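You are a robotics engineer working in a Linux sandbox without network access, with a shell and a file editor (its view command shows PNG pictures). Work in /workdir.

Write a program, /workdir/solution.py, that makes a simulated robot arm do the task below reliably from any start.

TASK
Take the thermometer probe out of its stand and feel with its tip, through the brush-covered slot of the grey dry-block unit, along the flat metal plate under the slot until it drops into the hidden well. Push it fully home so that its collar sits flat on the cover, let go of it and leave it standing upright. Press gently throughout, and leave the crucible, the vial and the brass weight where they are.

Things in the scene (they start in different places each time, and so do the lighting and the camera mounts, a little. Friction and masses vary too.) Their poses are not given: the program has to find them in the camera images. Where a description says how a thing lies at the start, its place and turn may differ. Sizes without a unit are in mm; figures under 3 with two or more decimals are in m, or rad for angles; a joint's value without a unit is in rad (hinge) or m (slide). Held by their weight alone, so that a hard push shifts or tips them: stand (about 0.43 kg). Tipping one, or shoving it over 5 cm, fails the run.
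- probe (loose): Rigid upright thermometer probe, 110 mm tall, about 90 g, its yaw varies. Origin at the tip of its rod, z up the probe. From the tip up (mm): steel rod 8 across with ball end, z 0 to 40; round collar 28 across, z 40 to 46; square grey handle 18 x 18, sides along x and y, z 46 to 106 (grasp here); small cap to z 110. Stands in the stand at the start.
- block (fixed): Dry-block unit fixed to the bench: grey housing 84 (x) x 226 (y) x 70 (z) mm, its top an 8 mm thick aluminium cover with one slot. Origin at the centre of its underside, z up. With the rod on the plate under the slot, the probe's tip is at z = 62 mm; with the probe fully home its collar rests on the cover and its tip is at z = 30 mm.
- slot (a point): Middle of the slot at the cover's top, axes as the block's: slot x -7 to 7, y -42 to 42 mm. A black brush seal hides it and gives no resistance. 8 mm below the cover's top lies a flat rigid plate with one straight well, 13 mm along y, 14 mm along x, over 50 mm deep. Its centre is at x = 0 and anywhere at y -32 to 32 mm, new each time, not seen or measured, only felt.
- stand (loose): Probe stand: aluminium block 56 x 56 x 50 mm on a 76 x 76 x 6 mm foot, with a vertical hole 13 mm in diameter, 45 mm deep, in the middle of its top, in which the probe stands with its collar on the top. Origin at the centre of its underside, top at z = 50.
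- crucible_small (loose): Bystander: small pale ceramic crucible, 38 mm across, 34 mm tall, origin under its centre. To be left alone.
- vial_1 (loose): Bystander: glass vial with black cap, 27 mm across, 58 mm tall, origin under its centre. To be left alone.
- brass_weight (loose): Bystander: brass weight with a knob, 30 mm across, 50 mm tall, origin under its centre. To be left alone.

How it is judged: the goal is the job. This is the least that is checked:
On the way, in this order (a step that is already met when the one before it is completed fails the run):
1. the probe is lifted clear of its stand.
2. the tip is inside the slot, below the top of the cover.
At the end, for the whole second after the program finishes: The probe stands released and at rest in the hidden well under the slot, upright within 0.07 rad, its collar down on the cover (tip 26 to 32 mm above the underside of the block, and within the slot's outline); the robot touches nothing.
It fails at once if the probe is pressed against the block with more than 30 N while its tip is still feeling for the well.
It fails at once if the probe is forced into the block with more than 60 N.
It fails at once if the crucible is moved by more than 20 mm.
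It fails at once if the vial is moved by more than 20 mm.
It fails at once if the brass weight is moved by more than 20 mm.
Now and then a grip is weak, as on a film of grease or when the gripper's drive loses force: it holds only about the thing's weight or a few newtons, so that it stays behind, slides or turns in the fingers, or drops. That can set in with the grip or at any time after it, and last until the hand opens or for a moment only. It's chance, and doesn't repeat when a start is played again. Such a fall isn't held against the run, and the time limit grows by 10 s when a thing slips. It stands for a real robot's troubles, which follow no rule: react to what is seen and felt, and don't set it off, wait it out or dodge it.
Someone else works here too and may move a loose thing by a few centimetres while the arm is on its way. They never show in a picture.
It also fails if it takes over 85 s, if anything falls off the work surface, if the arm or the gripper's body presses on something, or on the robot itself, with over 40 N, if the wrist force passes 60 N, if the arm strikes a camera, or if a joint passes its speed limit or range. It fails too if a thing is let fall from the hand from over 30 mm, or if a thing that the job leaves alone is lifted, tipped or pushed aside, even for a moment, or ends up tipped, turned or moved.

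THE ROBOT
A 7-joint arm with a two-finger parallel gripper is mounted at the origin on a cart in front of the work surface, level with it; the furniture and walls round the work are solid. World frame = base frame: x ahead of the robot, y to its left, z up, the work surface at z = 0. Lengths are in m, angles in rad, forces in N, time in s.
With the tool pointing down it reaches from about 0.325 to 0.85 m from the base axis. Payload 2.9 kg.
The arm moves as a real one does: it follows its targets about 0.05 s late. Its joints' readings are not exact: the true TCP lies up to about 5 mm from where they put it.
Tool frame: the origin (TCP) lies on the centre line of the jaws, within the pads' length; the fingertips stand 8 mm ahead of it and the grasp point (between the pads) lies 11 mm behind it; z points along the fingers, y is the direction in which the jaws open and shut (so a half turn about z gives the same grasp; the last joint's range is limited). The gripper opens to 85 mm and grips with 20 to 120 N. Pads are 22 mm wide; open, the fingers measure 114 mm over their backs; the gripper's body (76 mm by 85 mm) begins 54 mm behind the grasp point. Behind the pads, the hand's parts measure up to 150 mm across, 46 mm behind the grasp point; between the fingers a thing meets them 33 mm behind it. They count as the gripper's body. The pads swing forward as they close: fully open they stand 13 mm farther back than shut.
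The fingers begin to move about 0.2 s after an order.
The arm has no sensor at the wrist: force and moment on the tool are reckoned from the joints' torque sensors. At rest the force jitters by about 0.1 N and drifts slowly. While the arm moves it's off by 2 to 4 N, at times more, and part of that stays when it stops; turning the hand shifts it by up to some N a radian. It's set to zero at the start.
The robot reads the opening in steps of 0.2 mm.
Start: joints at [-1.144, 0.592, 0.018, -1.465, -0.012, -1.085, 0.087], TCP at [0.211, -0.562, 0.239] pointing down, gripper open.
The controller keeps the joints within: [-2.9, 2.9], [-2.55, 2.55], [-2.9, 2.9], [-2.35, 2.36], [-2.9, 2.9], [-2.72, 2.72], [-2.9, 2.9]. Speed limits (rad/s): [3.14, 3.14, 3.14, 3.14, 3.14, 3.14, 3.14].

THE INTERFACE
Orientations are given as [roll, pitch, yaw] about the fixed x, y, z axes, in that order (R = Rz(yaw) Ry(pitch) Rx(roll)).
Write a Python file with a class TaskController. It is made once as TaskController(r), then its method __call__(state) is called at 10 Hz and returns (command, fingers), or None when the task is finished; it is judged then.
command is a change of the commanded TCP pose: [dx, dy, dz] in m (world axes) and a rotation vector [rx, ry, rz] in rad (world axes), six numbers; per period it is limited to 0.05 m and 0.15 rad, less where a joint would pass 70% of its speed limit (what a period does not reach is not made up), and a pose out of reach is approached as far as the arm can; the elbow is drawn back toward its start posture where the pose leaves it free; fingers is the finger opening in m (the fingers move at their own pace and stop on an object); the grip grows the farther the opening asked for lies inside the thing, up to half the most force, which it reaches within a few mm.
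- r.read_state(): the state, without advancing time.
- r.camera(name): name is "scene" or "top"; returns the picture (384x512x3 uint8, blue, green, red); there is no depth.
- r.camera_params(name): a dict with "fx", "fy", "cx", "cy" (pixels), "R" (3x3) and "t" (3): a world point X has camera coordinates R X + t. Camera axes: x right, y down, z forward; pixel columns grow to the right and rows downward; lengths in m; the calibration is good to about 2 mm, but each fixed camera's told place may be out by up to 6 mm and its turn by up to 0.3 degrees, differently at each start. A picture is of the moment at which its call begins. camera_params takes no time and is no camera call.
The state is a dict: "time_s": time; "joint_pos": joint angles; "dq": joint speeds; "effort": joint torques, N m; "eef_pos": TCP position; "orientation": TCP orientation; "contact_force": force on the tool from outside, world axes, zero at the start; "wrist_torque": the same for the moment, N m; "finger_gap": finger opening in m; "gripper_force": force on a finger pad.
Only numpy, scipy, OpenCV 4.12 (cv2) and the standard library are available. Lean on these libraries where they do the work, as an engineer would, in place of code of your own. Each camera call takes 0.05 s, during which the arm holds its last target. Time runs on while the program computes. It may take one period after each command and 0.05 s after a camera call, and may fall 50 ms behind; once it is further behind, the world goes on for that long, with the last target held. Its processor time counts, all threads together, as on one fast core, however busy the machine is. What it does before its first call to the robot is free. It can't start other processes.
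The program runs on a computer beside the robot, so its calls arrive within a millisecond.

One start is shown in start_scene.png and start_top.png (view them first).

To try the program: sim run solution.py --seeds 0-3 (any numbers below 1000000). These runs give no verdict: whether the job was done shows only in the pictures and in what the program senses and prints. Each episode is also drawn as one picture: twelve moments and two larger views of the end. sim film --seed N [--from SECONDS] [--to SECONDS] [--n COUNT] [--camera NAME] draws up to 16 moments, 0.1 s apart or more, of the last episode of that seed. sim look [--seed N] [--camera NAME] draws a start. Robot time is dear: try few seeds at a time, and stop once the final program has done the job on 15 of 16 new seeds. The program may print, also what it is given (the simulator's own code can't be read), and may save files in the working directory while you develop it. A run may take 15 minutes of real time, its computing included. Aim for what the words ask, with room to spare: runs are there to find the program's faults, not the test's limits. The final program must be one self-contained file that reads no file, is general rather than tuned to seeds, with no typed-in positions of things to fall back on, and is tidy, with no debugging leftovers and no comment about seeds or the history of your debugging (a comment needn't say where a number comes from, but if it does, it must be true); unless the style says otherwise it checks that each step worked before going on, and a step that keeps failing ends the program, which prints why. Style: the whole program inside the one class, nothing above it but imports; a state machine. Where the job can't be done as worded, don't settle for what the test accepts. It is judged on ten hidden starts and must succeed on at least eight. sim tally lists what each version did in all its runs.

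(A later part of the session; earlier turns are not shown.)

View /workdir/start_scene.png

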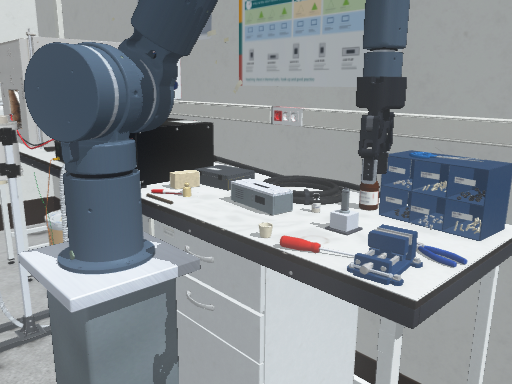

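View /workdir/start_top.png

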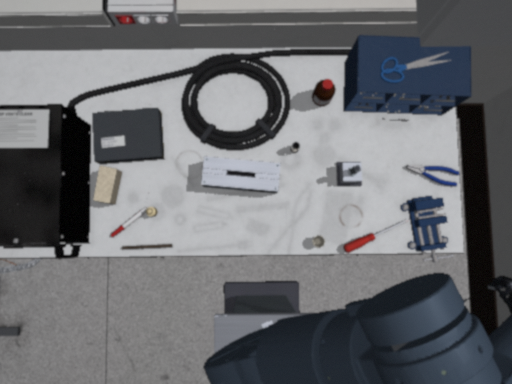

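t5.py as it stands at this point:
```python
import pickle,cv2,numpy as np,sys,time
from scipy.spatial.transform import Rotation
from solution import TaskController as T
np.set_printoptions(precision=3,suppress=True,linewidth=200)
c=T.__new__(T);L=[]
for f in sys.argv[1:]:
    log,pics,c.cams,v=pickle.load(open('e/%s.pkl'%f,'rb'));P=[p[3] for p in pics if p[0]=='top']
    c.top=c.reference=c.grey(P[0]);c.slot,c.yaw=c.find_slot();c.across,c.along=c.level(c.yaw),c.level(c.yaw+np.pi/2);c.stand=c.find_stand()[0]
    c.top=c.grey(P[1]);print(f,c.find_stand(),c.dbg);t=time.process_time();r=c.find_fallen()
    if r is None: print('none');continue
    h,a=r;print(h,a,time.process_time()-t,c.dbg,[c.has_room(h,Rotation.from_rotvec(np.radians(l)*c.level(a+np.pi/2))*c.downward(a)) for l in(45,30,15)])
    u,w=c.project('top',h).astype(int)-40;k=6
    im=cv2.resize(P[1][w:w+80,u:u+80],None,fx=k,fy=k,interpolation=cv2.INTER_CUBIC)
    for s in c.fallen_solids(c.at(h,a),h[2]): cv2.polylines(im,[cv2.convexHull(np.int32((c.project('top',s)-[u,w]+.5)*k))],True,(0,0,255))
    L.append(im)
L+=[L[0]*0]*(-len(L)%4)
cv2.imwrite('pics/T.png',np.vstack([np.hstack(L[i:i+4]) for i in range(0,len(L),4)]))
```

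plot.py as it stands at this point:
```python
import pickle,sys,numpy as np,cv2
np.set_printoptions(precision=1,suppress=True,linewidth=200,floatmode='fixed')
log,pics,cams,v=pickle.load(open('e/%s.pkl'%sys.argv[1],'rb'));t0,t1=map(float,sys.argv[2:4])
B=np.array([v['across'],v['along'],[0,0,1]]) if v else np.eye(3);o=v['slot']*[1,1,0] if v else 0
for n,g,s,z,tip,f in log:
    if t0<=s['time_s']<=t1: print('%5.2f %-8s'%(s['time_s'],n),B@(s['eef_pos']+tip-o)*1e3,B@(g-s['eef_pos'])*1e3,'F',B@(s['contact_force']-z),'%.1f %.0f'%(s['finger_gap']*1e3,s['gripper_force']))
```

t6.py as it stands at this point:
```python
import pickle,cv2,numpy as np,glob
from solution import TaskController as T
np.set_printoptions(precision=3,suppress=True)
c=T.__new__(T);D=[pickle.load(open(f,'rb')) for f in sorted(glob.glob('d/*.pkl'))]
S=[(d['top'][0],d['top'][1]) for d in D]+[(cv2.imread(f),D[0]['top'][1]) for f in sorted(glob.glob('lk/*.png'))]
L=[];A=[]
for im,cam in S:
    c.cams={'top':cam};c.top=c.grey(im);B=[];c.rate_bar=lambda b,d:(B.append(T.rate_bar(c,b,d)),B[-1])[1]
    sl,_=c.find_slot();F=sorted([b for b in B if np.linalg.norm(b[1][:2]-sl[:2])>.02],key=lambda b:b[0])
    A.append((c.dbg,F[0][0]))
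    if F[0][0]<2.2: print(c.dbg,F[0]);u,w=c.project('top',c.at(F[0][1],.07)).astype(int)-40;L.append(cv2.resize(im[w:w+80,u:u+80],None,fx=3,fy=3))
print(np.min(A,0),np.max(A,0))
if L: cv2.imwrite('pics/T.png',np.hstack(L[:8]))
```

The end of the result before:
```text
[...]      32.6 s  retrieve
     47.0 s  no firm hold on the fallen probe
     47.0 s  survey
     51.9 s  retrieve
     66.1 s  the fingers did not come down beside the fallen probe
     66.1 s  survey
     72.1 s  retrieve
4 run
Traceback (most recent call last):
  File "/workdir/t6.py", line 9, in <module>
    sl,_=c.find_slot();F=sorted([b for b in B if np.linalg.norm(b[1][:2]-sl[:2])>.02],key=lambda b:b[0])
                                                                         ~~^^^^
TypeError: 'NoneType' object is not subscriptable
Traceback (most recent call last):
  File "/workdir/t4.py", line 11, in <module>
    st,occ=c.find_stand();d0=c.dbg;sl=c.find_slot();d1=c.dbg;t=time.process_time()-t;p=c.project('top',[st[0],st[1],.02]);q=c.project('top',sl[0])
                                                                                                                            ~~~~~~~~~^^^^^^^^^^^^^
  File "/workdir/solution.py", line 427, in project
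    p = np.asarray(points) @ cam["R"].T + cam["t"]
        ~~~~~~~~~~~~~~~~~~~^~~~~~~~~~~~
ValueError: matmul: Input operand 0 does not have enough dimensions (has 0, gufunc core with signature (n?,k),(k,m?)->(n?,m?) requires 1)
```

```bash
cd /workdir; export OMP_NUM_THREADS=1; python3 t5.py 3791728583 3791740639; sed -i 's/sl,_=c.find_slot();/sl,_=c.find_slot()\n    if sl is None: print("FAIL",c.dbg,np.percentile(c.top,[5,85]));cv2.imwrite("pics\/S.png",im);continue\n    /' t6.py; cp pics/T.png pics/U.png; python3 t6.py; python3 plot.py 3791758224 33 85 | awk 'NR%4==0'; ls pics
```

View /workdir/pics/U.png

View /workdir/pics/S.png

```text
3791728583 (array([ 0.563, -0.149,  0.   ]), np.False_) (0.8253642916679382, np.float64(0.24946568128777627))
[ 0.628 -0.061  0.   ] 0.8035413198232324 0.14959168700000003 (0.8968843817710876, [np.float64(507.0376656204501), np.float64(580.8623821867059)]) [False, False, False]
3791740639 (array([ 0.49 , -0.059,  0.   ]), np.False_) (0.6972213387489319, np.float64(0.28831908778595544))
[0.486 0.013 0.   ] 4.68690198872428 0.17713253799999995 (0.7201306819915771, [np.float64(849.5826758890662), np.float64(880.8350263827937)]) [False, False, False]
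FAIL 2.7863311724025968 [ 24. 178.]
FAIL 2.579403330524719 [ 18. 197.]
[0.172 2.36 ] [2.364 5.598]
33.39 upend    [451.1   7.6 123.4] [ 3.7 -2.0 -6.6] F [-2.7  2.2 -0.7] 16.6 59
33.79 gauge    [453.6   5.5  95.2] [1.3 0.1 2.3] F [-0.6 -0.0 -0.8] 16.6 59
34.19 gauge    [455.6   3.6 110.9] [0.2 1.8 0.1] F [-1.6 -0.1 -1.3] 16.6 59
34.59 gauge    [467.3   1.1 113.0] [ 3.3  0.0 -2.0] F [-2.8  0.1 -1.1] 16.6 59
34.99 gauge    [476.3  -1.3 112.2] [ 1.6  0.3 -1.2] F [-0.1 -1.3  0.3] 16.6 59
35.39 gauge    [477.9  -2.6 111.5] [ 0.0  1.6 -0.5] F [-1.5 -0.2 -2.1] 16.6 59
35.79 gauge    [477.0  -1.7 110.9] [ 0.9  0.7 -0.7] F [ 0.0 -0.8 -0.2] 16.6 59
36.19 gauge    [476.8  -1.6 107.9] [ 1.1  0.6 -0.9] F [ 1.4 -1.4  0.5] 16.6 59
36.59 gauge    [476.8  -1.5 104.5] [ 1.2  0.5 -0.7] F [0.7 0.5 2.0] 16.6 59
36.99 gauge    [476.7  -1.5 101.3] [ 1.2  0.5 -0.7] F [ 2.4 -0.6  1.3] 16.6 59
37.39 gauge    [476.6  -1.3  98.2] [ 1.4  0.4 -0.8] F [1.1 1.7 1.8] 16.6 59
37.79 gauge    [476.3  -1.1  95.0] [ 1.6  0.2 -0.8] F [1.3 0.3 1.9] 16.6 59
38.19 gauge    [476.0  -0.8  91.9] [ 1.9 -0.1 -0.9] F [1.2 0.5 2.9] 16.6 59
38.59 gauge    [475.6  -0.5  88.7] [ 2.4 -0.5 -0.9] F [1.1 0.4 2.2] 16.6 59
38.99 gauge    [476.6  -1.4  85.4] [ 1.4  0.4 -0.8] F [1.0 1.1 2.3] 16.6 59
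39.39 gauge    [476.7  -1.5  82.1] [ 1.2  0.5 -0.7] F [0.4 1.6 2.3] 16.6 59
39.79 gauge    [476.8  -1.5  78.9] [ 1.2  0.5 -0.7] F [1.1 1.0 2.7] 16.6 59
40.19 gauge    [476.7  -1.5  75.7] [ 1.2  0.5 -0.7] F [2.2 0.2 1.4] 16.6 59
40.59 gauge    [476.7  -1.5  72.5] [ 1.2  0.5 -0.7] F [ 2.1 -1.0  3.1] 16.6 59
40.99 gauge    [476.8  -1.5  69.3] [ 1.2  0.5 -0.7] F [ 0.5 -0.4  1.9] 16.6 59
41.39 gauge    [476.7  -1.5  66.1] [ 1.2  0.5 -0.7] F [2.2 1.0 3.4] 16.6 59
41.79 gauge    [476.8  -1.5  62.9] [ 1.2  0.5 -0.7] F [1.1 0.1 3.2] 16.6 59
42.19 gauge    [476.7  -1.5  59.7] [ 1.2  0.5 -0.7] F [0.7 1.8 2.4] 16.6 59
42.59 gauge    [476.7  -1.5  56.5] [ 1.2  0.5 -0.7] F [1.5 0.9 2.3] 16.6 59
42.99 gauge    [476.8  -1.1  55.7] [ 1.1  0.1 -1.4] F [ 0.3 -0.2  8.3] 16.6 59
43.39 enter    [477.2  -1.3  55.8] [0.8 0.4 4.4] F [-0.5  1.2  4.5] 16.6 59
43.79 enter    [467.5   2.4  60.9] [-1.1 -0.0 -0.6] F [2.7 0.1 0.3] 16.6 59
44.19 enter    [453.9   5.2  60.8] [ 1.0  0.5 -0.5] F [ 1.0 -1.4  3.0] 16.6 59
44.59 enter    [453.5   4.9  60.6] [ 1.3  0.8 -0.3] F [ 1.1 -0.9  0.7] 16.6 59
44.99 enter    [453.5   4.6  60.4] [ 1.3  1.0 -0.1] F [ 0.8 -0.5  0.8] 16.6 59
45.39 enter    [453.4   4.4  60.2] [ 1.5  1.2 -1.6] F [0.1 1.0 0.9] 16.6 59
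45.79 enter    [454.0   4.3  58.5] [ 0.8  1.4 -3.0] F [0.1 0.8 0.5] 16.6 59
46.19 enter    [454.0   5.4  53.5] [ 0.8  0.3 -1.2] F [-0.0  1.8  0.5] 16.6 59
46.59 enter    [453.8   5.4  49.9] [ 1.1  0.3 -0.9] F [1.0 1.4 2.1] 16.6 59
46.99 enter    [453.5   5.4  47.7] [ 1.4  0.3 -1.0] F [0.7 0.1 8.5] 16.6 59
47.39 feel     [453.4   5.5  47.7] [ 1.6  0.7 -0.6] F [0.6 0.4 9.3] 16.6 59
47.79 feel     [453.5   5.5  47.6] [2.1 2.6 1.2] F [-0.1  0.5 14.4] 16.6 59
48.19 feel     [453.6   6.2  47.5] [2.3 3.1 3.6] F [ 2.3 -1.8 13.4] 16.6 59
48.59 feel     [453.8   7.0  47.6] [2.5 3.5 3.6] F [ 0.8 -2.2 11.8] 16.6 59
48.99 feel     [454.3   8.6  47.6] [2.4 3.2 4.8] F [ 2.4 -0.4 13.5] 16.6 59
49.39 feel     [454.4   9.6  47.7] [2.6 3.3 5.2] F [ 0.1 -2.2  9.6] 16.6 59
49.79 feel     [455.1  11.9  47.6] [2.7 4.0 5.3] F [-0.3 -1.0  8.9] 16.6 59
50.19 feel     [456.0  15.5  47.6] [3.0 4.2 5.3] F [-1.3 -0.7  9.5] 16.6 59
50.59 feel     [456.9  19.2  47.5] [3.1 4.4 5.4] F [-0.2 -3.9 10.9] 16.6 59
50.99 feel     [458.2  23.2  47.6] [3.0 4.3 5.3] F [-0.4 -2.8 11.4] 16.6 59
51.39 feel     [459.3  27.1  47.6] [3.0 4.3 5.3] F [-1.7 -2.7 10.6] 16.6 59
51.79 feel     [460.4  30.9  47.6] [2.9 4.3 5.3] F [-1.7 -3.4 11.4] 16.6 59
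52.19 feel     [461.4  34.6  47.6] [2.8 3.7 5.3] F [-1.3 -3.7 12.0] 16.6 59
52.59 feel     [462.0  36.3  47.6] [2.6 3.7 5.3] F [-0.9 -0.5  9.5] 16.6 59
52.99 feel     [463.0  39.4  47.6] [2.6 4.0 5.3] F [ 0.4 -1.3 10.7] 16.6 59
53.39 feel     [464.1  43.5  47.1] [2.6 3.8 5.8] F [0.4 1.6 5.4] 16.6 59
53.79 feel     [465.9  47.6  51.0] [1.3 1.5 0.5] F [-0.7  1.0  0.5] 16.6 59
54.19 feel     [466.5  49.2  51.5] [ 1.0  1.0 -1.7] F [ 0.5  1.1 -0.3] 16.6 59
54.59 feel     [467.1  50.5  50.6] [ 0.8  0.9 -2.4] F [ 0.6  0.7 -0.3] 16.6 59
54.99 feel     [466.4  53.1  47.8] [ 1.8 -0.6 -1.3] F [ 1.3 -0.1  1.5] 16.6 59
55.39 feel     [466.6  54.5  47.4] [ 2.0 -0.7 -1.7] F [-0.4 -2.0  8.6] 16.6 59
55.79 feel     [468.4  56.6  47.6] [ 1.2  0.7 -1.0] F [ 0.0 -0.8  9.8] 16.6 59
56.19 feel     [470.7  59.1  47.6] [-0.1  2.1  0.2] F [-2.6 -0.8 11.6] 16.6 59
56.59 feel     [471.4  61.4  47.6] [-0.4  1.8  1.0] F [-2.7 -1.4 10.1] 16.6 59
56.99 feel     [472.2  64.6  47.6] [-0.5  2.2  1.3] F [-3.6 -3.6 10.0] 16.6 59
57.39 feel     [473.1  68.4  47.6] [-0.6  2.4  1.3] F [-1.4 -2.4 10.5] 16.6 59
57.79 feel     [474.1  72.1  47.6] [-0.5  2.5  1.3] F [-1.2 -2.2 10.3] 16.6 59
58.19 feel     [474.2  72.6  47.6] [-1.4 -1.0  1.3] F [-0.2  0.2 10.2] 16.6 59
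58.59 feel     [474.0  72.2  47.5] [-1.8 -2.4  1.4] F [ 0.9  3.0 12.4] 16.6 59
58.99 feel     [473.7  71.8  47.4] [-1.8 -3.2  2.0] F [ 1.5  2.4 15.0] 16.6 59
59.39 feel     [473.2  71.3  47.5] [-1.6 -3.8  3.2] F [ 2.4  1.4 12.4] 16.6 59
59.79 feel     [472.6  70.8  47.6] [-1.5 -5.1  3.2] F [ 2.7  1.1 10.2] 16.6 59
60.19 feel     [470.1  70.0  47.6] [-0.1 -8.0  3.1] F [ 0.8  4.4 10.0] 16.6 59
60.59 feel     [468.9  66.0  47.6] [ 0.0 -7.9  3.1] F [ 1.3  2.3 10.5] 16.6 59
60.99 feel     [467.8  62.2  47.6] [ 0.0 -7.9  3.1] F [1.8 3.1 9.0] 16.6 59
61.39 feel     [466.9  58.3  47.6] [-0.1 -7.9  3.1] F [1.5 3.9 7.8] 16.6 59
61.79 feel     [466.0  53.3  46.0] [-0.2 -6.8  4.5] F [-0.6 -1.8  5.5] 16.6 59
62.19 feel     [464.5  45.2  48.8] [ 0.8 -0.5  0.4] F [-0.1  0.8 -1.0] 16.6 59
62.59 feel     [464.1  42.4  48.3] [ 0.8  1.2 -0.9] F [-0.7  1.5  0.8] 16.6 59
62.99 feel     [463.9  40.6  47.8] [ 0.7  1.8 -2.0] F [-0.2  2.5  2.3] 16.6 59
63.39 feel     [462.4  39.3  47.7] [ 1.4  0.1 -1.7] F [1.6 1.7 7.3] 16.6 59
63.79 feel     [461.3  35.6  47.7] [ 1.4 -0.1 -1.5] F [0.5 1.9 8.6] 16.6 59
64.19 feel     [460.2  31.9  47.7] [ 1.4 -0.2 -1.2] F [1.8 2.4 5.5] 16.6 59
64.59 feel     [459.1  28.1  47.7] [ 1.4 -0.2 -1.1] F [2.3 4.3 6.6] 16.6 59
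64.99 feel     [458.1  24.3  47.7] [ 1.4 -0.3 -0.9] F [-0.3  3.4  6.6] 16.6 59
65.39 feel     [456.9  20.4  47.7] [ 1.5 -0.2 -0.8] F [1.4 3.8 5.6] 16.6 59
65.79 feel     [455.9  16.4  47.7] [ 1.4 -0.1 -0.9] F [1.3 3.0 8.1] 16.6 59
66.19 feel     [454.7  12.5  47.7] [ 1.6 -0.1 -0.7] F [0.9 3.3 6.7] 16.6 59
66.59 feel     [453.5   8.6  47.7] [ 1.7 -0.0 -0.5] F [0.6 3.8 6.5] 16.6 59
66.99 feel     [452.2   4.7  47.7] [ 1.8  0.0 -0.4] F [0.8 3.8 6.0] 16.6 59
67.39 feel     [451.3   1.6  47.8] [ 1.7 -0.7 -0.7] F [ 4.1 12.9  2.9] 16.6 59
67.79 gauge    [451.6   1.9  48.0] [ 2.2  1.9 -0.9] F [ 1.4  9.0 -0.4] 16.6 59
68.19 gauge    [452.0   0.3  56.0] [1.8 3.4 7.1] F [-1.0  0.3 -1.3] 16.6 60
68.59 gauge    [459.2   0.5  63.0] [6.7 0.9 0.1] F [0.0 0.4 0.8] 16.6 60
68.99 gauge    [476.5  -1.9  64.0] [ 1.4  0.9 -0.9] F [-1.1  1.8  1.6] 16.6 60
69.39 gauge    [477.2  -1.6  64.4] [ 0.7  0.6 -1.3] F [0.1 0.6 1.2] 16.6 60
69.79 gauge    [477.5  -1.1  64.8] [ 0.4  0.2 -1.6] F [-0.9  1.1 -0.9] 16.6 60
70.19 gauge    [477.2  -0.1  64.1] [ 0.7 -0.9 -2.6] F [ 0.2 -0.7  0.7] 16.6 60
70.59 gauge    [475.6  -0.4  59.8] [ 2.3 -0.6 -1.5] F [ 0.7 -0.2  3.6] 16.6 60
70.99 gauge    [476.7  -1.3  56.1] [ 1.2  0.3 -1.0] F [-1.0 -0.7  1.3] 16.6 60
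71.39 gauge    [476.7  -1.2  55.8] [ 1.2  0.2 -1.4] F [ 0.7 -2.6  6.8] 16.6 60
71.79 enter    [477.6  -2.8  57.5] [-0.6  2.1  2.9] F [ 1.2 -2.6  1.5] 16.6 60
72.19 enter    [463.6   3.7  61.3] [-1.4 -0.1 -0.9] F [1.0 0.2 2.0] 16.6 60
72.59 enter    [453.6   5.2  60.8] [ 1.2  0.4 -0.4] F [ 1.7 -1.1  1.2] 16.6 60
72.99 enter    [453.5   4.7  60.5] [ 1.3  1.0 -0.1] F [ 0.7 -2.1  0.5] 16.6 60
73.39 enter    [453.5   4.4  60.3] [1.4 1.3 0.1] F [ 0.8 -2.2 -0.0] 16.6 60
73.79 enter    [453.3   4.2  60.0] [ 1.6  1.4 -2.0] F [0.4 1.7 0.3] 16.6 60
74.19 enter    [454.3   5.2  56.9] [ 0.6  0.5 -2.2] F [-0.7  0.9  0.4] 16.6 60
74.59 enter    [453.5   5.6  53.7] [ 1.4  0.1 -2.1] F [0.3 1.6 0.6] 16.6 60
74.99 enter    [453.7   5.3  49.2] [ 1.2  0.4 -0.9] F [-1.0  0.9  1.9] 16.6 60
75.39 enter    [453.6   5.7  47.6] [ 1.2 -0.0 -1.7] F [ 0.0  0.2 11.5] 16.6 60
75.79 feel     [453.6   5.8  47.7] [ 1.4  0.5 -0.7] F [-0.0  1.3 10.7] 16.6 60
76.19 feel     [453.8   6.3  47.5] [1.8 2.0 1.3] F [ 0.6 -0.8 14.8] 16.6 61
76.59 feel     [453.8   6.9  47.5] [2.1 2.5 3.9] F [ 0.2 -1.8 15.6] 16.6 61
76.99 feel     [454.3   8.3  47.8] [2.1 2.8 4.9] F [-1.6  0.7  4.5] 16.6 60
77.39 feel     [455.4  11.7  51.4] [1.5 1.1 0.1] F [1.8 1.8 1.1] 16.6 60
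77.79 feel     [456.3  12.7  51.1] [ 1.0  1.2 -1.0] F [-1.3  1.6  0.6] 16.6 60
78.19 feel     [457.0  13.3  50.4] [ 0.6  1.8 -1.9] F [-0.4  0.4  1.0] 16.6 60
78.59 feel     [456.6  15.7  47.9] [ 1.3  0.6 -0.7] F [-1.5  1.5  3.4] 16.6 60
78.99 feel     [458.2  18.2  47.7] [ 0.6  1.1 -0.8] F [0.9 0.5 7.2] 16.6 60
79.39 feel     [458.8  22.3  47.7] [ 1.1  0.9 -0.8] F [-0.4 -0.9  6.6] 16.6 60
79.79 feel     [459.9  26.1  47.7] [ 1.1  0.9 -0.7] F [-1.9 -0.8  8.3] 16.6 60
80.19 feel     [460.9  30.1  47.7] [ 1.2  0.7 -0.5] F [-0.9 -1.6  7.6] 16.6 60
80.59 feel     [461.9  34.0  47.7] [ 1.3  0.7 -0.4] F [-1.7 -0.2  6.0] 16.6 60
80.99 feel     [463.0  37.8  47.7] [ 1.3  0.7 -0.3] F [ 0.4 -0.4  7.3] 16.6 60
81.39 feel     [463.9  41.8  47.6] [ 1.5  0.5 -0.0] F [-0.6  1.3  4.4] 16.6 60
81.79 feel     [465.1  44.9  46.7] [1.1 0.6 0.0] F [-3.0  0.9  0.8] 16.6 60
82.19 feel     [465.6  46.1  47.0] [ 0.9  0.6 -1.8] F [0.9 1.1 0.6] 16.6 60
82.59 feel     [465.5  48.5  44.9] [ 1.4 -0.6 -1.2] F [2.1 1.6 0.6] 16.6 60
82.99 feel     [464.9  49.4  43.2] [ 2.3 -0.4 -1.0] F [-0.5  2.3  0.3] 16.6 60
S.png
T.png
U.png
film_15_1.png
film_17_2.png
film_17_3.png
film_23_3.png
film_23_4.png
film_23_5.png
film_23_6.png
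film_23_7.png
film_23_8.png
film_28_20.png
film_28_21.png
film_28_22.png
film_28_23.png
film_28_24.png
film_32_22.png
film_32_23.png
film_32_24.png
film_32_25.png
look_1.png
look_2.png
part_0_5.png
```

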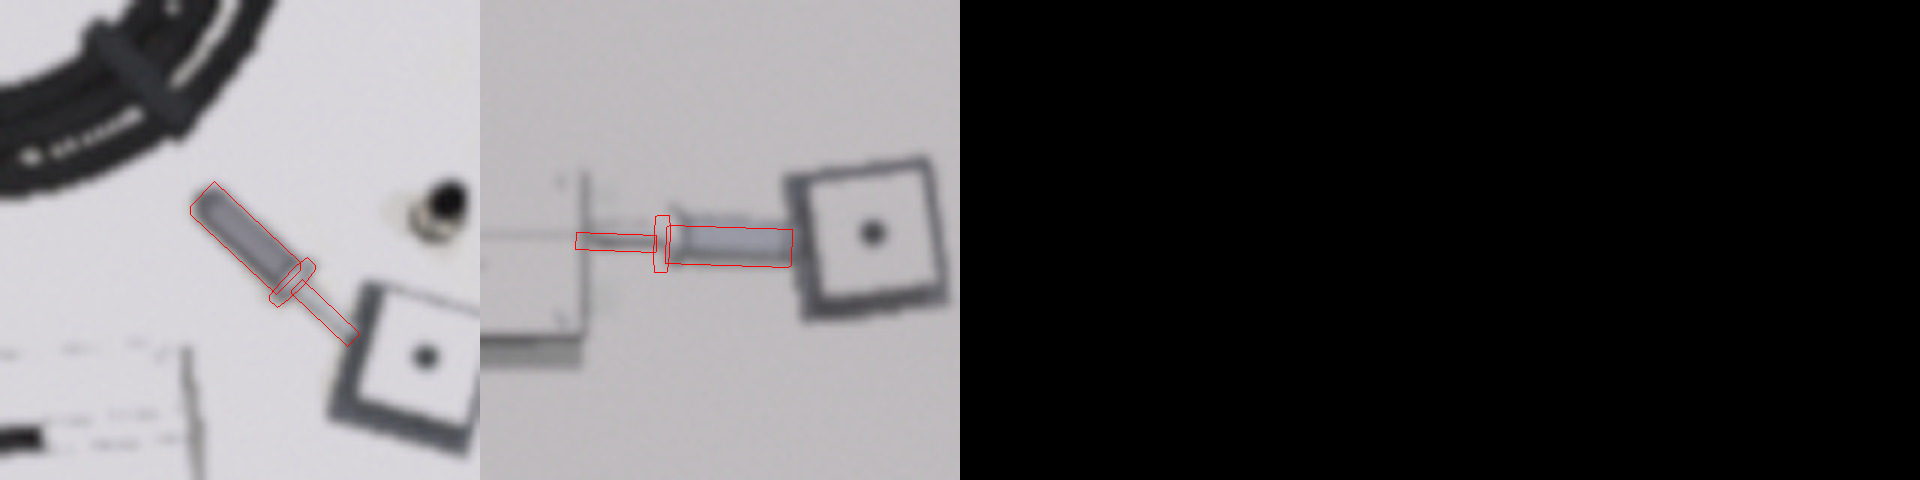

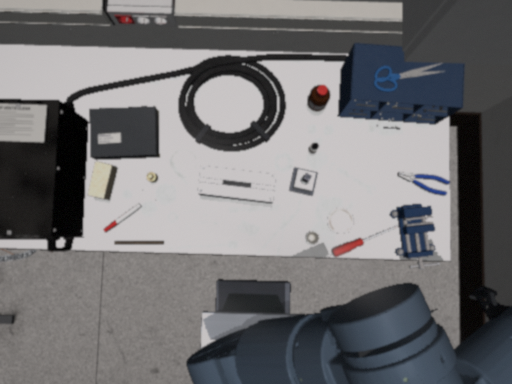

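```bash
cd /workdir; sim film --seed 25 --from 9 --to 48 --n 12 --camera scene; python3 - <<'E'
import pickle,numpy as np
np.set_printoptions(precision=1,suppress=True,linewidth=200,floatmode='fixed')
log=pickle.load(open('e/3791666548.pkl','rb'))[0]
for n,g,s,z,tip,f in log[::4]:
    if 12<s['time_s']<48: print('%.1f'%s['time_s'],n,s['eef_pos']*1e3,(g-s['eef_pos'])*1e3,s['contact_force']-z,np.degrees(s['joint_pos']).astype(int),'%.1f'%(s['finger_gap']*1e3))
E
```

View /workdir/pics/film_32_25.png

```text
picture: /workdir/pics/part_1_25.png
12.2 survey [ 208.9 -560.9  240.4] [ 3.5 -0.2 -1.5] [ 1.1  0.5 -0.1] [-57  38 -13 -78   9 -63  -2] 84.9
13.2 retrieve [ 209.9 -557.9  239.1] [ 3.0  1.0 -0.2] [ 2.0 -1.8 -1.6] [-58  37 -11 -79   7 -63  -1] 84.9
13.6 retrieve [ 210.6 -531.5  239.8] [ 5.8  6.0 -0.8] [-0.6 -0.5  0.8] [-57  34  -9 -85   5 -60  -6] 58.0
14.0 retrieve [ 217.0 -478.8  240.7] [ 5.5  8.8 -1.6] [-0.0 -2.3 -0.4] [-55  28  -7 -94   4 -57 -14] 58.0
14.4 retrieve [ 225.0 -408.7  241.6] [ 5.3 10.9 -2.4] [-1.2 -1.7  1.0] [ -50   22   -5 -104    2  -53  -25] 58.0
14.8 retrieve [ 234.3 -328.3  242.3] [ 5.0 12.0 -2.9] [ 1.9 -0.8 -1.3] [ -44   14   -4 -114    1  -49  -36] 58.0
15.2 retrieve [ 244.1 -245.1  242.7] [ 4.4 12.2 -3.2] [ 0.6 -2.0  0.8] [ -35    8   -2 -123    0  -47  -45] 58.0
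15.6 retrieve [ 253.3 -166.4  243.1] [ 3.7 11.4 -3.3] [-0.8 -1.6 -0.6] [ -24    2    0 -130    0  -47  -50] 58.0
16.0 retrieve [262.2 -98.8 243.2] [ 1.9  8.5 -3.3] [ 1.8 -0.5 -0.5] [ -11    0    0 -133    0  -46  -53] 58.0
16.4 retrieve [268.2 -50.5 243.2] [ 0.8  4.6 -3.2] [ 1.3  0.4 -1.4] [   0   -1    0 -133    0  -46  -55] 58.0
16.8 retrieve [266.6 -30.6 242.0] [ 4.1  1.1 -2.0] [ 1.6 -1.8  0.9] [   6    0   -2 -133    0  -46  -55] 58.0
17.2 retrieve [269.0 -30.4 240.2] [ 1.7  1.0 -0.2] [ 0.2 -0.1 -0.4] [   8    0   -4 -132    0  -46  -55] 58.0
17.6 retrieve [269.7 -30.8 240.6] [ 1.1  1.4 -0.6] [ 0.8  0.4 -0.1] [  10    1   -6 -132    0  -46  -56] 58.0
18.0 retrieve [274.0 -30.3 228.6] [-3.3  0.8 -6.4] [ 1.0 -1.9  1.6] [  17    5   -7 -131   -6  -46  -44] 58.0
18.4 retrieve [272.6 -28.3 188.7] [-1.9 -1.2 -3.3] [-0.3 -1.3 -0.8] [  27   20   -5 -130  -16  -49  -24] 58.0
18.8 retrieve [271.5 -28.0 152.8] [-0.8 -1.4  2.2] [-0.3 -0.9 -0.9] [  33   36   -5 -124  -20  -56  -14] 58.0
19.2 retrieve [270.3 -29.3 147.7] [ 0.5 -0.1  2.3] [ 0.6 -1.1  0.2] [  35   40   -5 -122  -20  -59  -13] 58.0
19.6 retrieve [269.5 -30.6 150.2] [ 1.2  1.2 -6.0] [-0.5  1.3  0.7] [  36   40   -7 -121  -19  -59  -14] 58.0
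20.0 retrieve [269.4 -30.1 126.3] [ 1.4  0.7 -3.6] [ 0.2 -0.6 -0.1] [  36   44   -8 -121  -19  -55  -14] 58.0
20.4 retrieve [269.6 -29.9  96.7] [ 1.2  0.5 -3.7] [0.3 0.5 1.1] [  37   48   -8 -121  -18  -52  -13] 58.0
20.8 retrieve [269.6 -29.9  66.5] [ 1.2  0.4 -3.3] [0.7 0.2 0.3] [  37   52   -9 -120  -18  -48  -12] 58.0
21.2 retrieve [269.5 -29.9  43.6] [ 1.2  0.5 -2.0] [-0.5 -0.1  0.3] [  37   56   -9 -120  -18  -45  -12] 58.0
21.6 retrieve [269.6 -29.9  36.2] [ 1.2  0.5 -0.3] [ 0.2  0.2 -1.1] [  38   57  -10 -119  -17  -44  -12] 58.0
22.0 retrieve [269.7 -29.8  36.1] [ 1.1  0.4 -1.0] [ 0.2 -0.0 -0.1] [  38   57  -10 -119  -16  -44  -13] 58.0
22.4 retrieve [269.5 -30.0  32.6] [ 1.2  0.5 -0.7] [-1.1  0.2  0.5] [  39   58  -10 -119  -16  -44  -13] 58.0
22.8 retrieve [269.5 -29.9  29.4] [ 1.2  0.5 -0.7] [-1.3  0.6  1.5] [  39   59  -11 -118  -15  -43  -14] 58.0
23.2 retrieve [269.5 -29.9  26.2] [ 1.2  0.5 -0.7] [-0.6  0.1 -0.6] [  39   59  -11 -118  -15  -43  -14] 58.0
23.6 retrieve [269.5 -29.9  23.0] [ 1.2  0.5 -0.7] [-0.5  1.6  3.6] [  39   60  -11 -118  -15  -43  -14] 58.0
24.0 retrieve [269.5 -29.9  19.8] [ 1.2  0.5 -0.7] [-1.2  0.8  1.4] [  40   60  -12 -117  -14  -42  -15] 58.0
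24.4 retrieve [269.5 -29.9  16.6] [ 1.2  0.5 -0.7] [-1.6  1.2  1.8] [  40   61  -12 -117  -14  -42  -15] 58.0
24.8 retrieve [269.5 -29.9  13.4] [ 1.2  0.5 -0.7] [0.6 1.6 0.2] [  40   61  -12 -117  -14  -42  -15] 58.0
25.2 retrieve [269.5 -29.9  10.2] [ 1.2  0.5 -0.7] [0.5 1.4 1.7] [  40   62  -12 -117  -13  -42  -15] 58.0
25.6 retrieve [269.5 -29.9   7.0] [ 1.2  0.5 -0.7] [0.1 0.3 0.3] [  40   62  -12 -117  -13  -41  -15] 58.0
26.0 retrieve [269.5 -29.9   3.8] [ 1.2  0.5 -0.7] [-0.8  0.5  0.4] [  40   63  -12 -116  -13  -41  -15] 58.0
26.4 retrieve [269.4 -30.0   1.2] [1.4 0.6 1.1] [-2.6  1.6  1.2] [  40   63  -13 -116  -13  -41  -16] 58.0
26.8 survey [270.9 -29.2   4.9] [-0.2 -0.2  1.8] [-1.1  1.4 -0.2] [  40   63  -13 -116  -12  -41  -16] 58.0
27.2 survey [270.3 -29.4   7.5] [ 0.4 -0.0  2.8] [-0.9  1.4  0.8] [  40   63  -13 -116  -12  -41  -16] 84.9
27.6 survey [270.0 -29.8  65.9] [0.7 0.4 9.7] [-1.4 -0.1 -0.1] [  41   55  -14 -118  -12  -47  -19] 84.9
28.0 survey [265.5 -31.1 154.7] [5.3 1.7 6.7] [-1.1  1.8 -0.1] [  43   44  -17 -118  -12  -57  -22] 84.9
28.4 survey [267.2 -30.2 191.2] [ 3.4 -0.3 -1.1] [-1.3  0.1 -0.2] [  44   40  -18 -117  -12  -62  -23] 84.9
28.8 survey [269.6 -49.2 193.4] [-1.5 -4.2 -1.2] [-2.0  3.4  0.9] [  41   40  -19 -117  -12  -61  -22] 84.9
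29.2 survey [263.0 -96.1 196.5] [-0.1 -5.2  0.1] [-0.4  2.8 -1.6] [  35   39  -23 -118  -11  -58  -21] 84.9
29.6 survey [ 248.5 -160.5  202.3] [ 7.2 -6.7  0.3] [-2.5  3.3 -0.0] [  24   38  -27 -117  -10  -55  -20] 84.9
30.0 survey [ 239.5 -234.6  208.5] [ 7.7 -9.8  1.2] [-0.5  1.7  1.5] [   9   38  -30 -113   -7  -53  -19] 84.9
30.4 survey [ 230.5 -317.4  215.7] [ 7.7 -8.5  1.6] [1.0 1.2 0.7] [  -7   37  -31 -106   -3  -53  -19] 84.9
30.8 survey [ 221.5 -397.4  223.7] [ 8.1 -7.4  0.8] [-2.4  0.1  1.0] [-24  37 -28 -98   1 -55 -18] 84.9
31.2 survey [ 213.6 -468.2  233.3] [ 8.4 -5.9 -2.4] [-2.6 -0.1  0.6] [-38  37 -24 -89   6 -59 -14] 84.9
31.6 survey [ 206.6 -523.2  237.9] [ 9.6 -4.0 -2.1] [-1.3  2.2 -0.7] [-48  39 -20 -82  10 -62  -9] 84.9
32.0 survey [ 209.2 -555.7  239.2] [ 3.7 -1.3 -0.7] [-1.3  1.8 -0.2] [-54  39 -16 -78  11 -63  -4] 84.9
32.4 survey [ 212.8 -562.0  235.4] [-0.3  0.9  3.5] [-1.9  1.5  1.4] [-56  39 -14 -77  10 -63  -2] 84.9
33.4 retrieve [ 212.4 -557.3  237.7] [5.0 3.9 1.2] [-0.4  0.5  1.0] [-57  38 -12 -79   8 -63  -2] 84.9
33.8 retrieve [ 243.2 -508.8  240.3] [ 9.2 10.5 -1.2] [-2.5  0.7  1.5] [-53  33 -10 -86   6 -60  -4] 58.0
34.2 retrieve [ 300.5 -420.0  241.4] [11.1 14.6 -2.2] [-2.2 -0.0  0.3] [-43  27  -7 -95   4 -56  -7] 58.0
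34.6 retrieve [ 372.0 -308.9  242.5] [11.5 16.4 -3.1] [-3.8  0.9  0.1] [ -31   22   -3 -102    1  -53   -9] 58.0
35.0 retrieve [ 446.0 -193.0  242.3] [10.8 15.8 -2.6] [-0.8 -0.7  0.2] [ -19   21    1 -104    0  -53  -10] 58.0
35.4 retrieve [511.9 -90.6 245.9] [ 8.3 13.0 -6.1] [-2.2  1.7  2.7] [ -10   22    7 -101   -3  -54  -12] 58.0
35.8 retrieve [557.6 -17.4 240.3] [ 4.8  6.0 -0.4] [1.3 2.3 0.6] [ -4  26  10 -95  -5 -58 -15] 58.0
36.2 retrieve [573.2   8.3 240.1] [-0.1 -2.8 -0.1] [-0.5  0.9  0.1] [ -1  28  10 -92  -6 -59 -17] 58.0
36.6 retrieve [571.9   5.9 226.2] [ 1.3 -0.4 -9.6] [-0.5  1.0  2.0] [  0  32   9 -88  -7 -64 -15] 58.0
37.0 retrieve [570.1   4.0 164.3] [ 3.0  1.5 -2.9] [-1.0 -1.2 -0.1] [  3  48  11 -73 -14 -83  -9] 58.0
37.4 retrieve [569.7   6.2 144.9] [ 3.4 -0.7  5.1] [-1.4 -0.4 -0.6] [  4  54  12 -67 -16 -89  -8] 58.0
37.8 retrieve [572.0   4.7 150.5] [ 1.2  0.9 -0.5] [-1.3  0.0 -0.9] [  4  54  11 -66 -16 -89  -9] 58.0
38.2 retrieve [572.0   4.7 152.5] [ 1.2  0.8 -5.2] [-0.7  0.7 -1.5] [  5  54  10 -66 -15 -89  -9] 58.0
38.6 retrieve [573.2   5.2 133.3] [-0.0  0.4 -4.5] [-1.0 -0.3  0.9] [  5  55   9 -66 -15 -87  -9] 58.0
39.0 retrieve [572.8   5.3 104.0] [ 0.4  0.3 -4.1] [-0.5 -0.5  1.3] [  6  57   9 -67 -15 -85  -9] 58.0
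39.4 retrieve [571.8   5.5  72.4] [ 1.3 -0.0 -3.4] [0.3 0.7 1.2] [  6  60   8 -67 -15 -82  -9] 58.0
39.8 retrieve [570.3   5.8  46.1] [ 2.9 -0.3 -1.9] [ 0.6 -0.0 -0.8] [  6  62   8 -67 -15 -80  -9] 58.0
40.2 retrieve [569.1   4.8  33.8] [4.0 0.8 0.3] [-0.5  0.4  0.8] [  6  63   8 -67 -15 -79  -9] 58.0
40.6 retrieve [572.5   4.0  35.2] [ 0.7  1.5 -1.1] [-0.1  0.3  0.0] [  6  63   7 -66 -15 -79  -9] 58.0
41.0 retrieve [571.8   4.6  34.2] [ 1.4  0.9 -0.1] [ 0.5 -0.1 -0.4] [  6  63   7 -66 -15 -79  -9] 58.0
41.4 retrieve [572.0   5.0  32.2] [ 1.1  0.5 -0.5] [ 1.1 -0.2  1.1] [  6  63   7 -66 -14 -79  -9] 58.0
41.8 retrieve [572.0   5.0  29.2] [ 1.2  0.5 -0.7] [-0.5  0.7  0.9] [  6  64   7 -66 -14 -79  -9] 58.0
42.2 retrieve [572.0   5.0  26.0] [ 1.2  0.5 -0.7] [ 0.9  0.7 -0.6] [  7  64   7 -66 -14 -79  -9] 58.0
42.6 retrieve [571.9   5.0  22.8] [ 1.2  0.5 -0.7] [-1.0 -0.9  3.0] [  7  64   6 -66 -14 -78  -9] 58.0
43.0 retrieve [571.9   5.0  19.6] [ 1.2  0.5 -0.7] [-1.9 -0.1  1.2] [  7  64   6 -66 -14 -78  -9] 58.0
43.4 retrieve [572.0   5.0  16.4] [ 1.2  0.5 -0.7] [ 0.9 -0.1  1.1] [  7  65   6 -66 -14 -78  -9] 58.0
43.8 retrieve [571.9   5.1  13.2] [ 1.2  0.5 -0.7] [ 2.3 -0.8  1.8] [  7  65   6 -66 -14 -78  -9] 58.0
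44.2 retrieve [571.9   5.1  10.0] [ 1.2  0.5 -0.7] [-0.0  0.2  2.1] [  7  65   6 -66 -14 -78  -9] 58.0
44.6 retrieve [571.9   5.1   6.8] [ 1.2  0.4 -0.7] [-0.7  0.5  1.2] [  7  66   6 -65 -14 -77  -9] 58.0
45.0 retrieve [571.9   5.1   6.0] [ 1.3  0.4 -0.7] [-0.4  0.9  5.6] [  7  66   6 -65 -14 -77  -9] 58.0
45.4 retrieve [571.8   5.1   6.1] [1.4 0.4 5.2] [2.3 1.0 4.6] [  7  66   6 -65 -14 -77  -9] 58.0
45.8 retrieve [573.2   5.0  11.2] [-0.0  0.5  0.1] [ 0.7  1.0 -0.1] [  7  65   6 -65 -14 -78  -9] 34.1
46.2 retrieve [572.4   5.4  11.7] [ 0.8  0.2 -0.4] [ 0.2  0.1 -0.1] [  7  65   6 -65 -14 -78  -9] 25.5
46.6 retrieve [572.3   5.4  11.7] [ 0.8  0.2 -0.4] [ 0.8  1.3 -0.5] [  7  65   6 -65 -14 -78  -9] 7.9
47.0 survey [572.3   5.4  11.8] [ 0.8  0.1 -0.5] [ 0.6 -0.1 -0.1] [  7  65   6 -65 -14 -78  -9] 7.9
47.4 survey [572.3   5.4  11.8] [ 0.8  0.1 -0.5] [ 2.1 -0.1 -0.7] [  7  65   6 -65 -14 -78  -9] 36.2
47.8 survey [570.8   4.4  31.1] [2.4 1.2 8.1] [ 0.5 -0.4  0.4] [  7  64   6 -66 -14 -79  -9] 84.9
```

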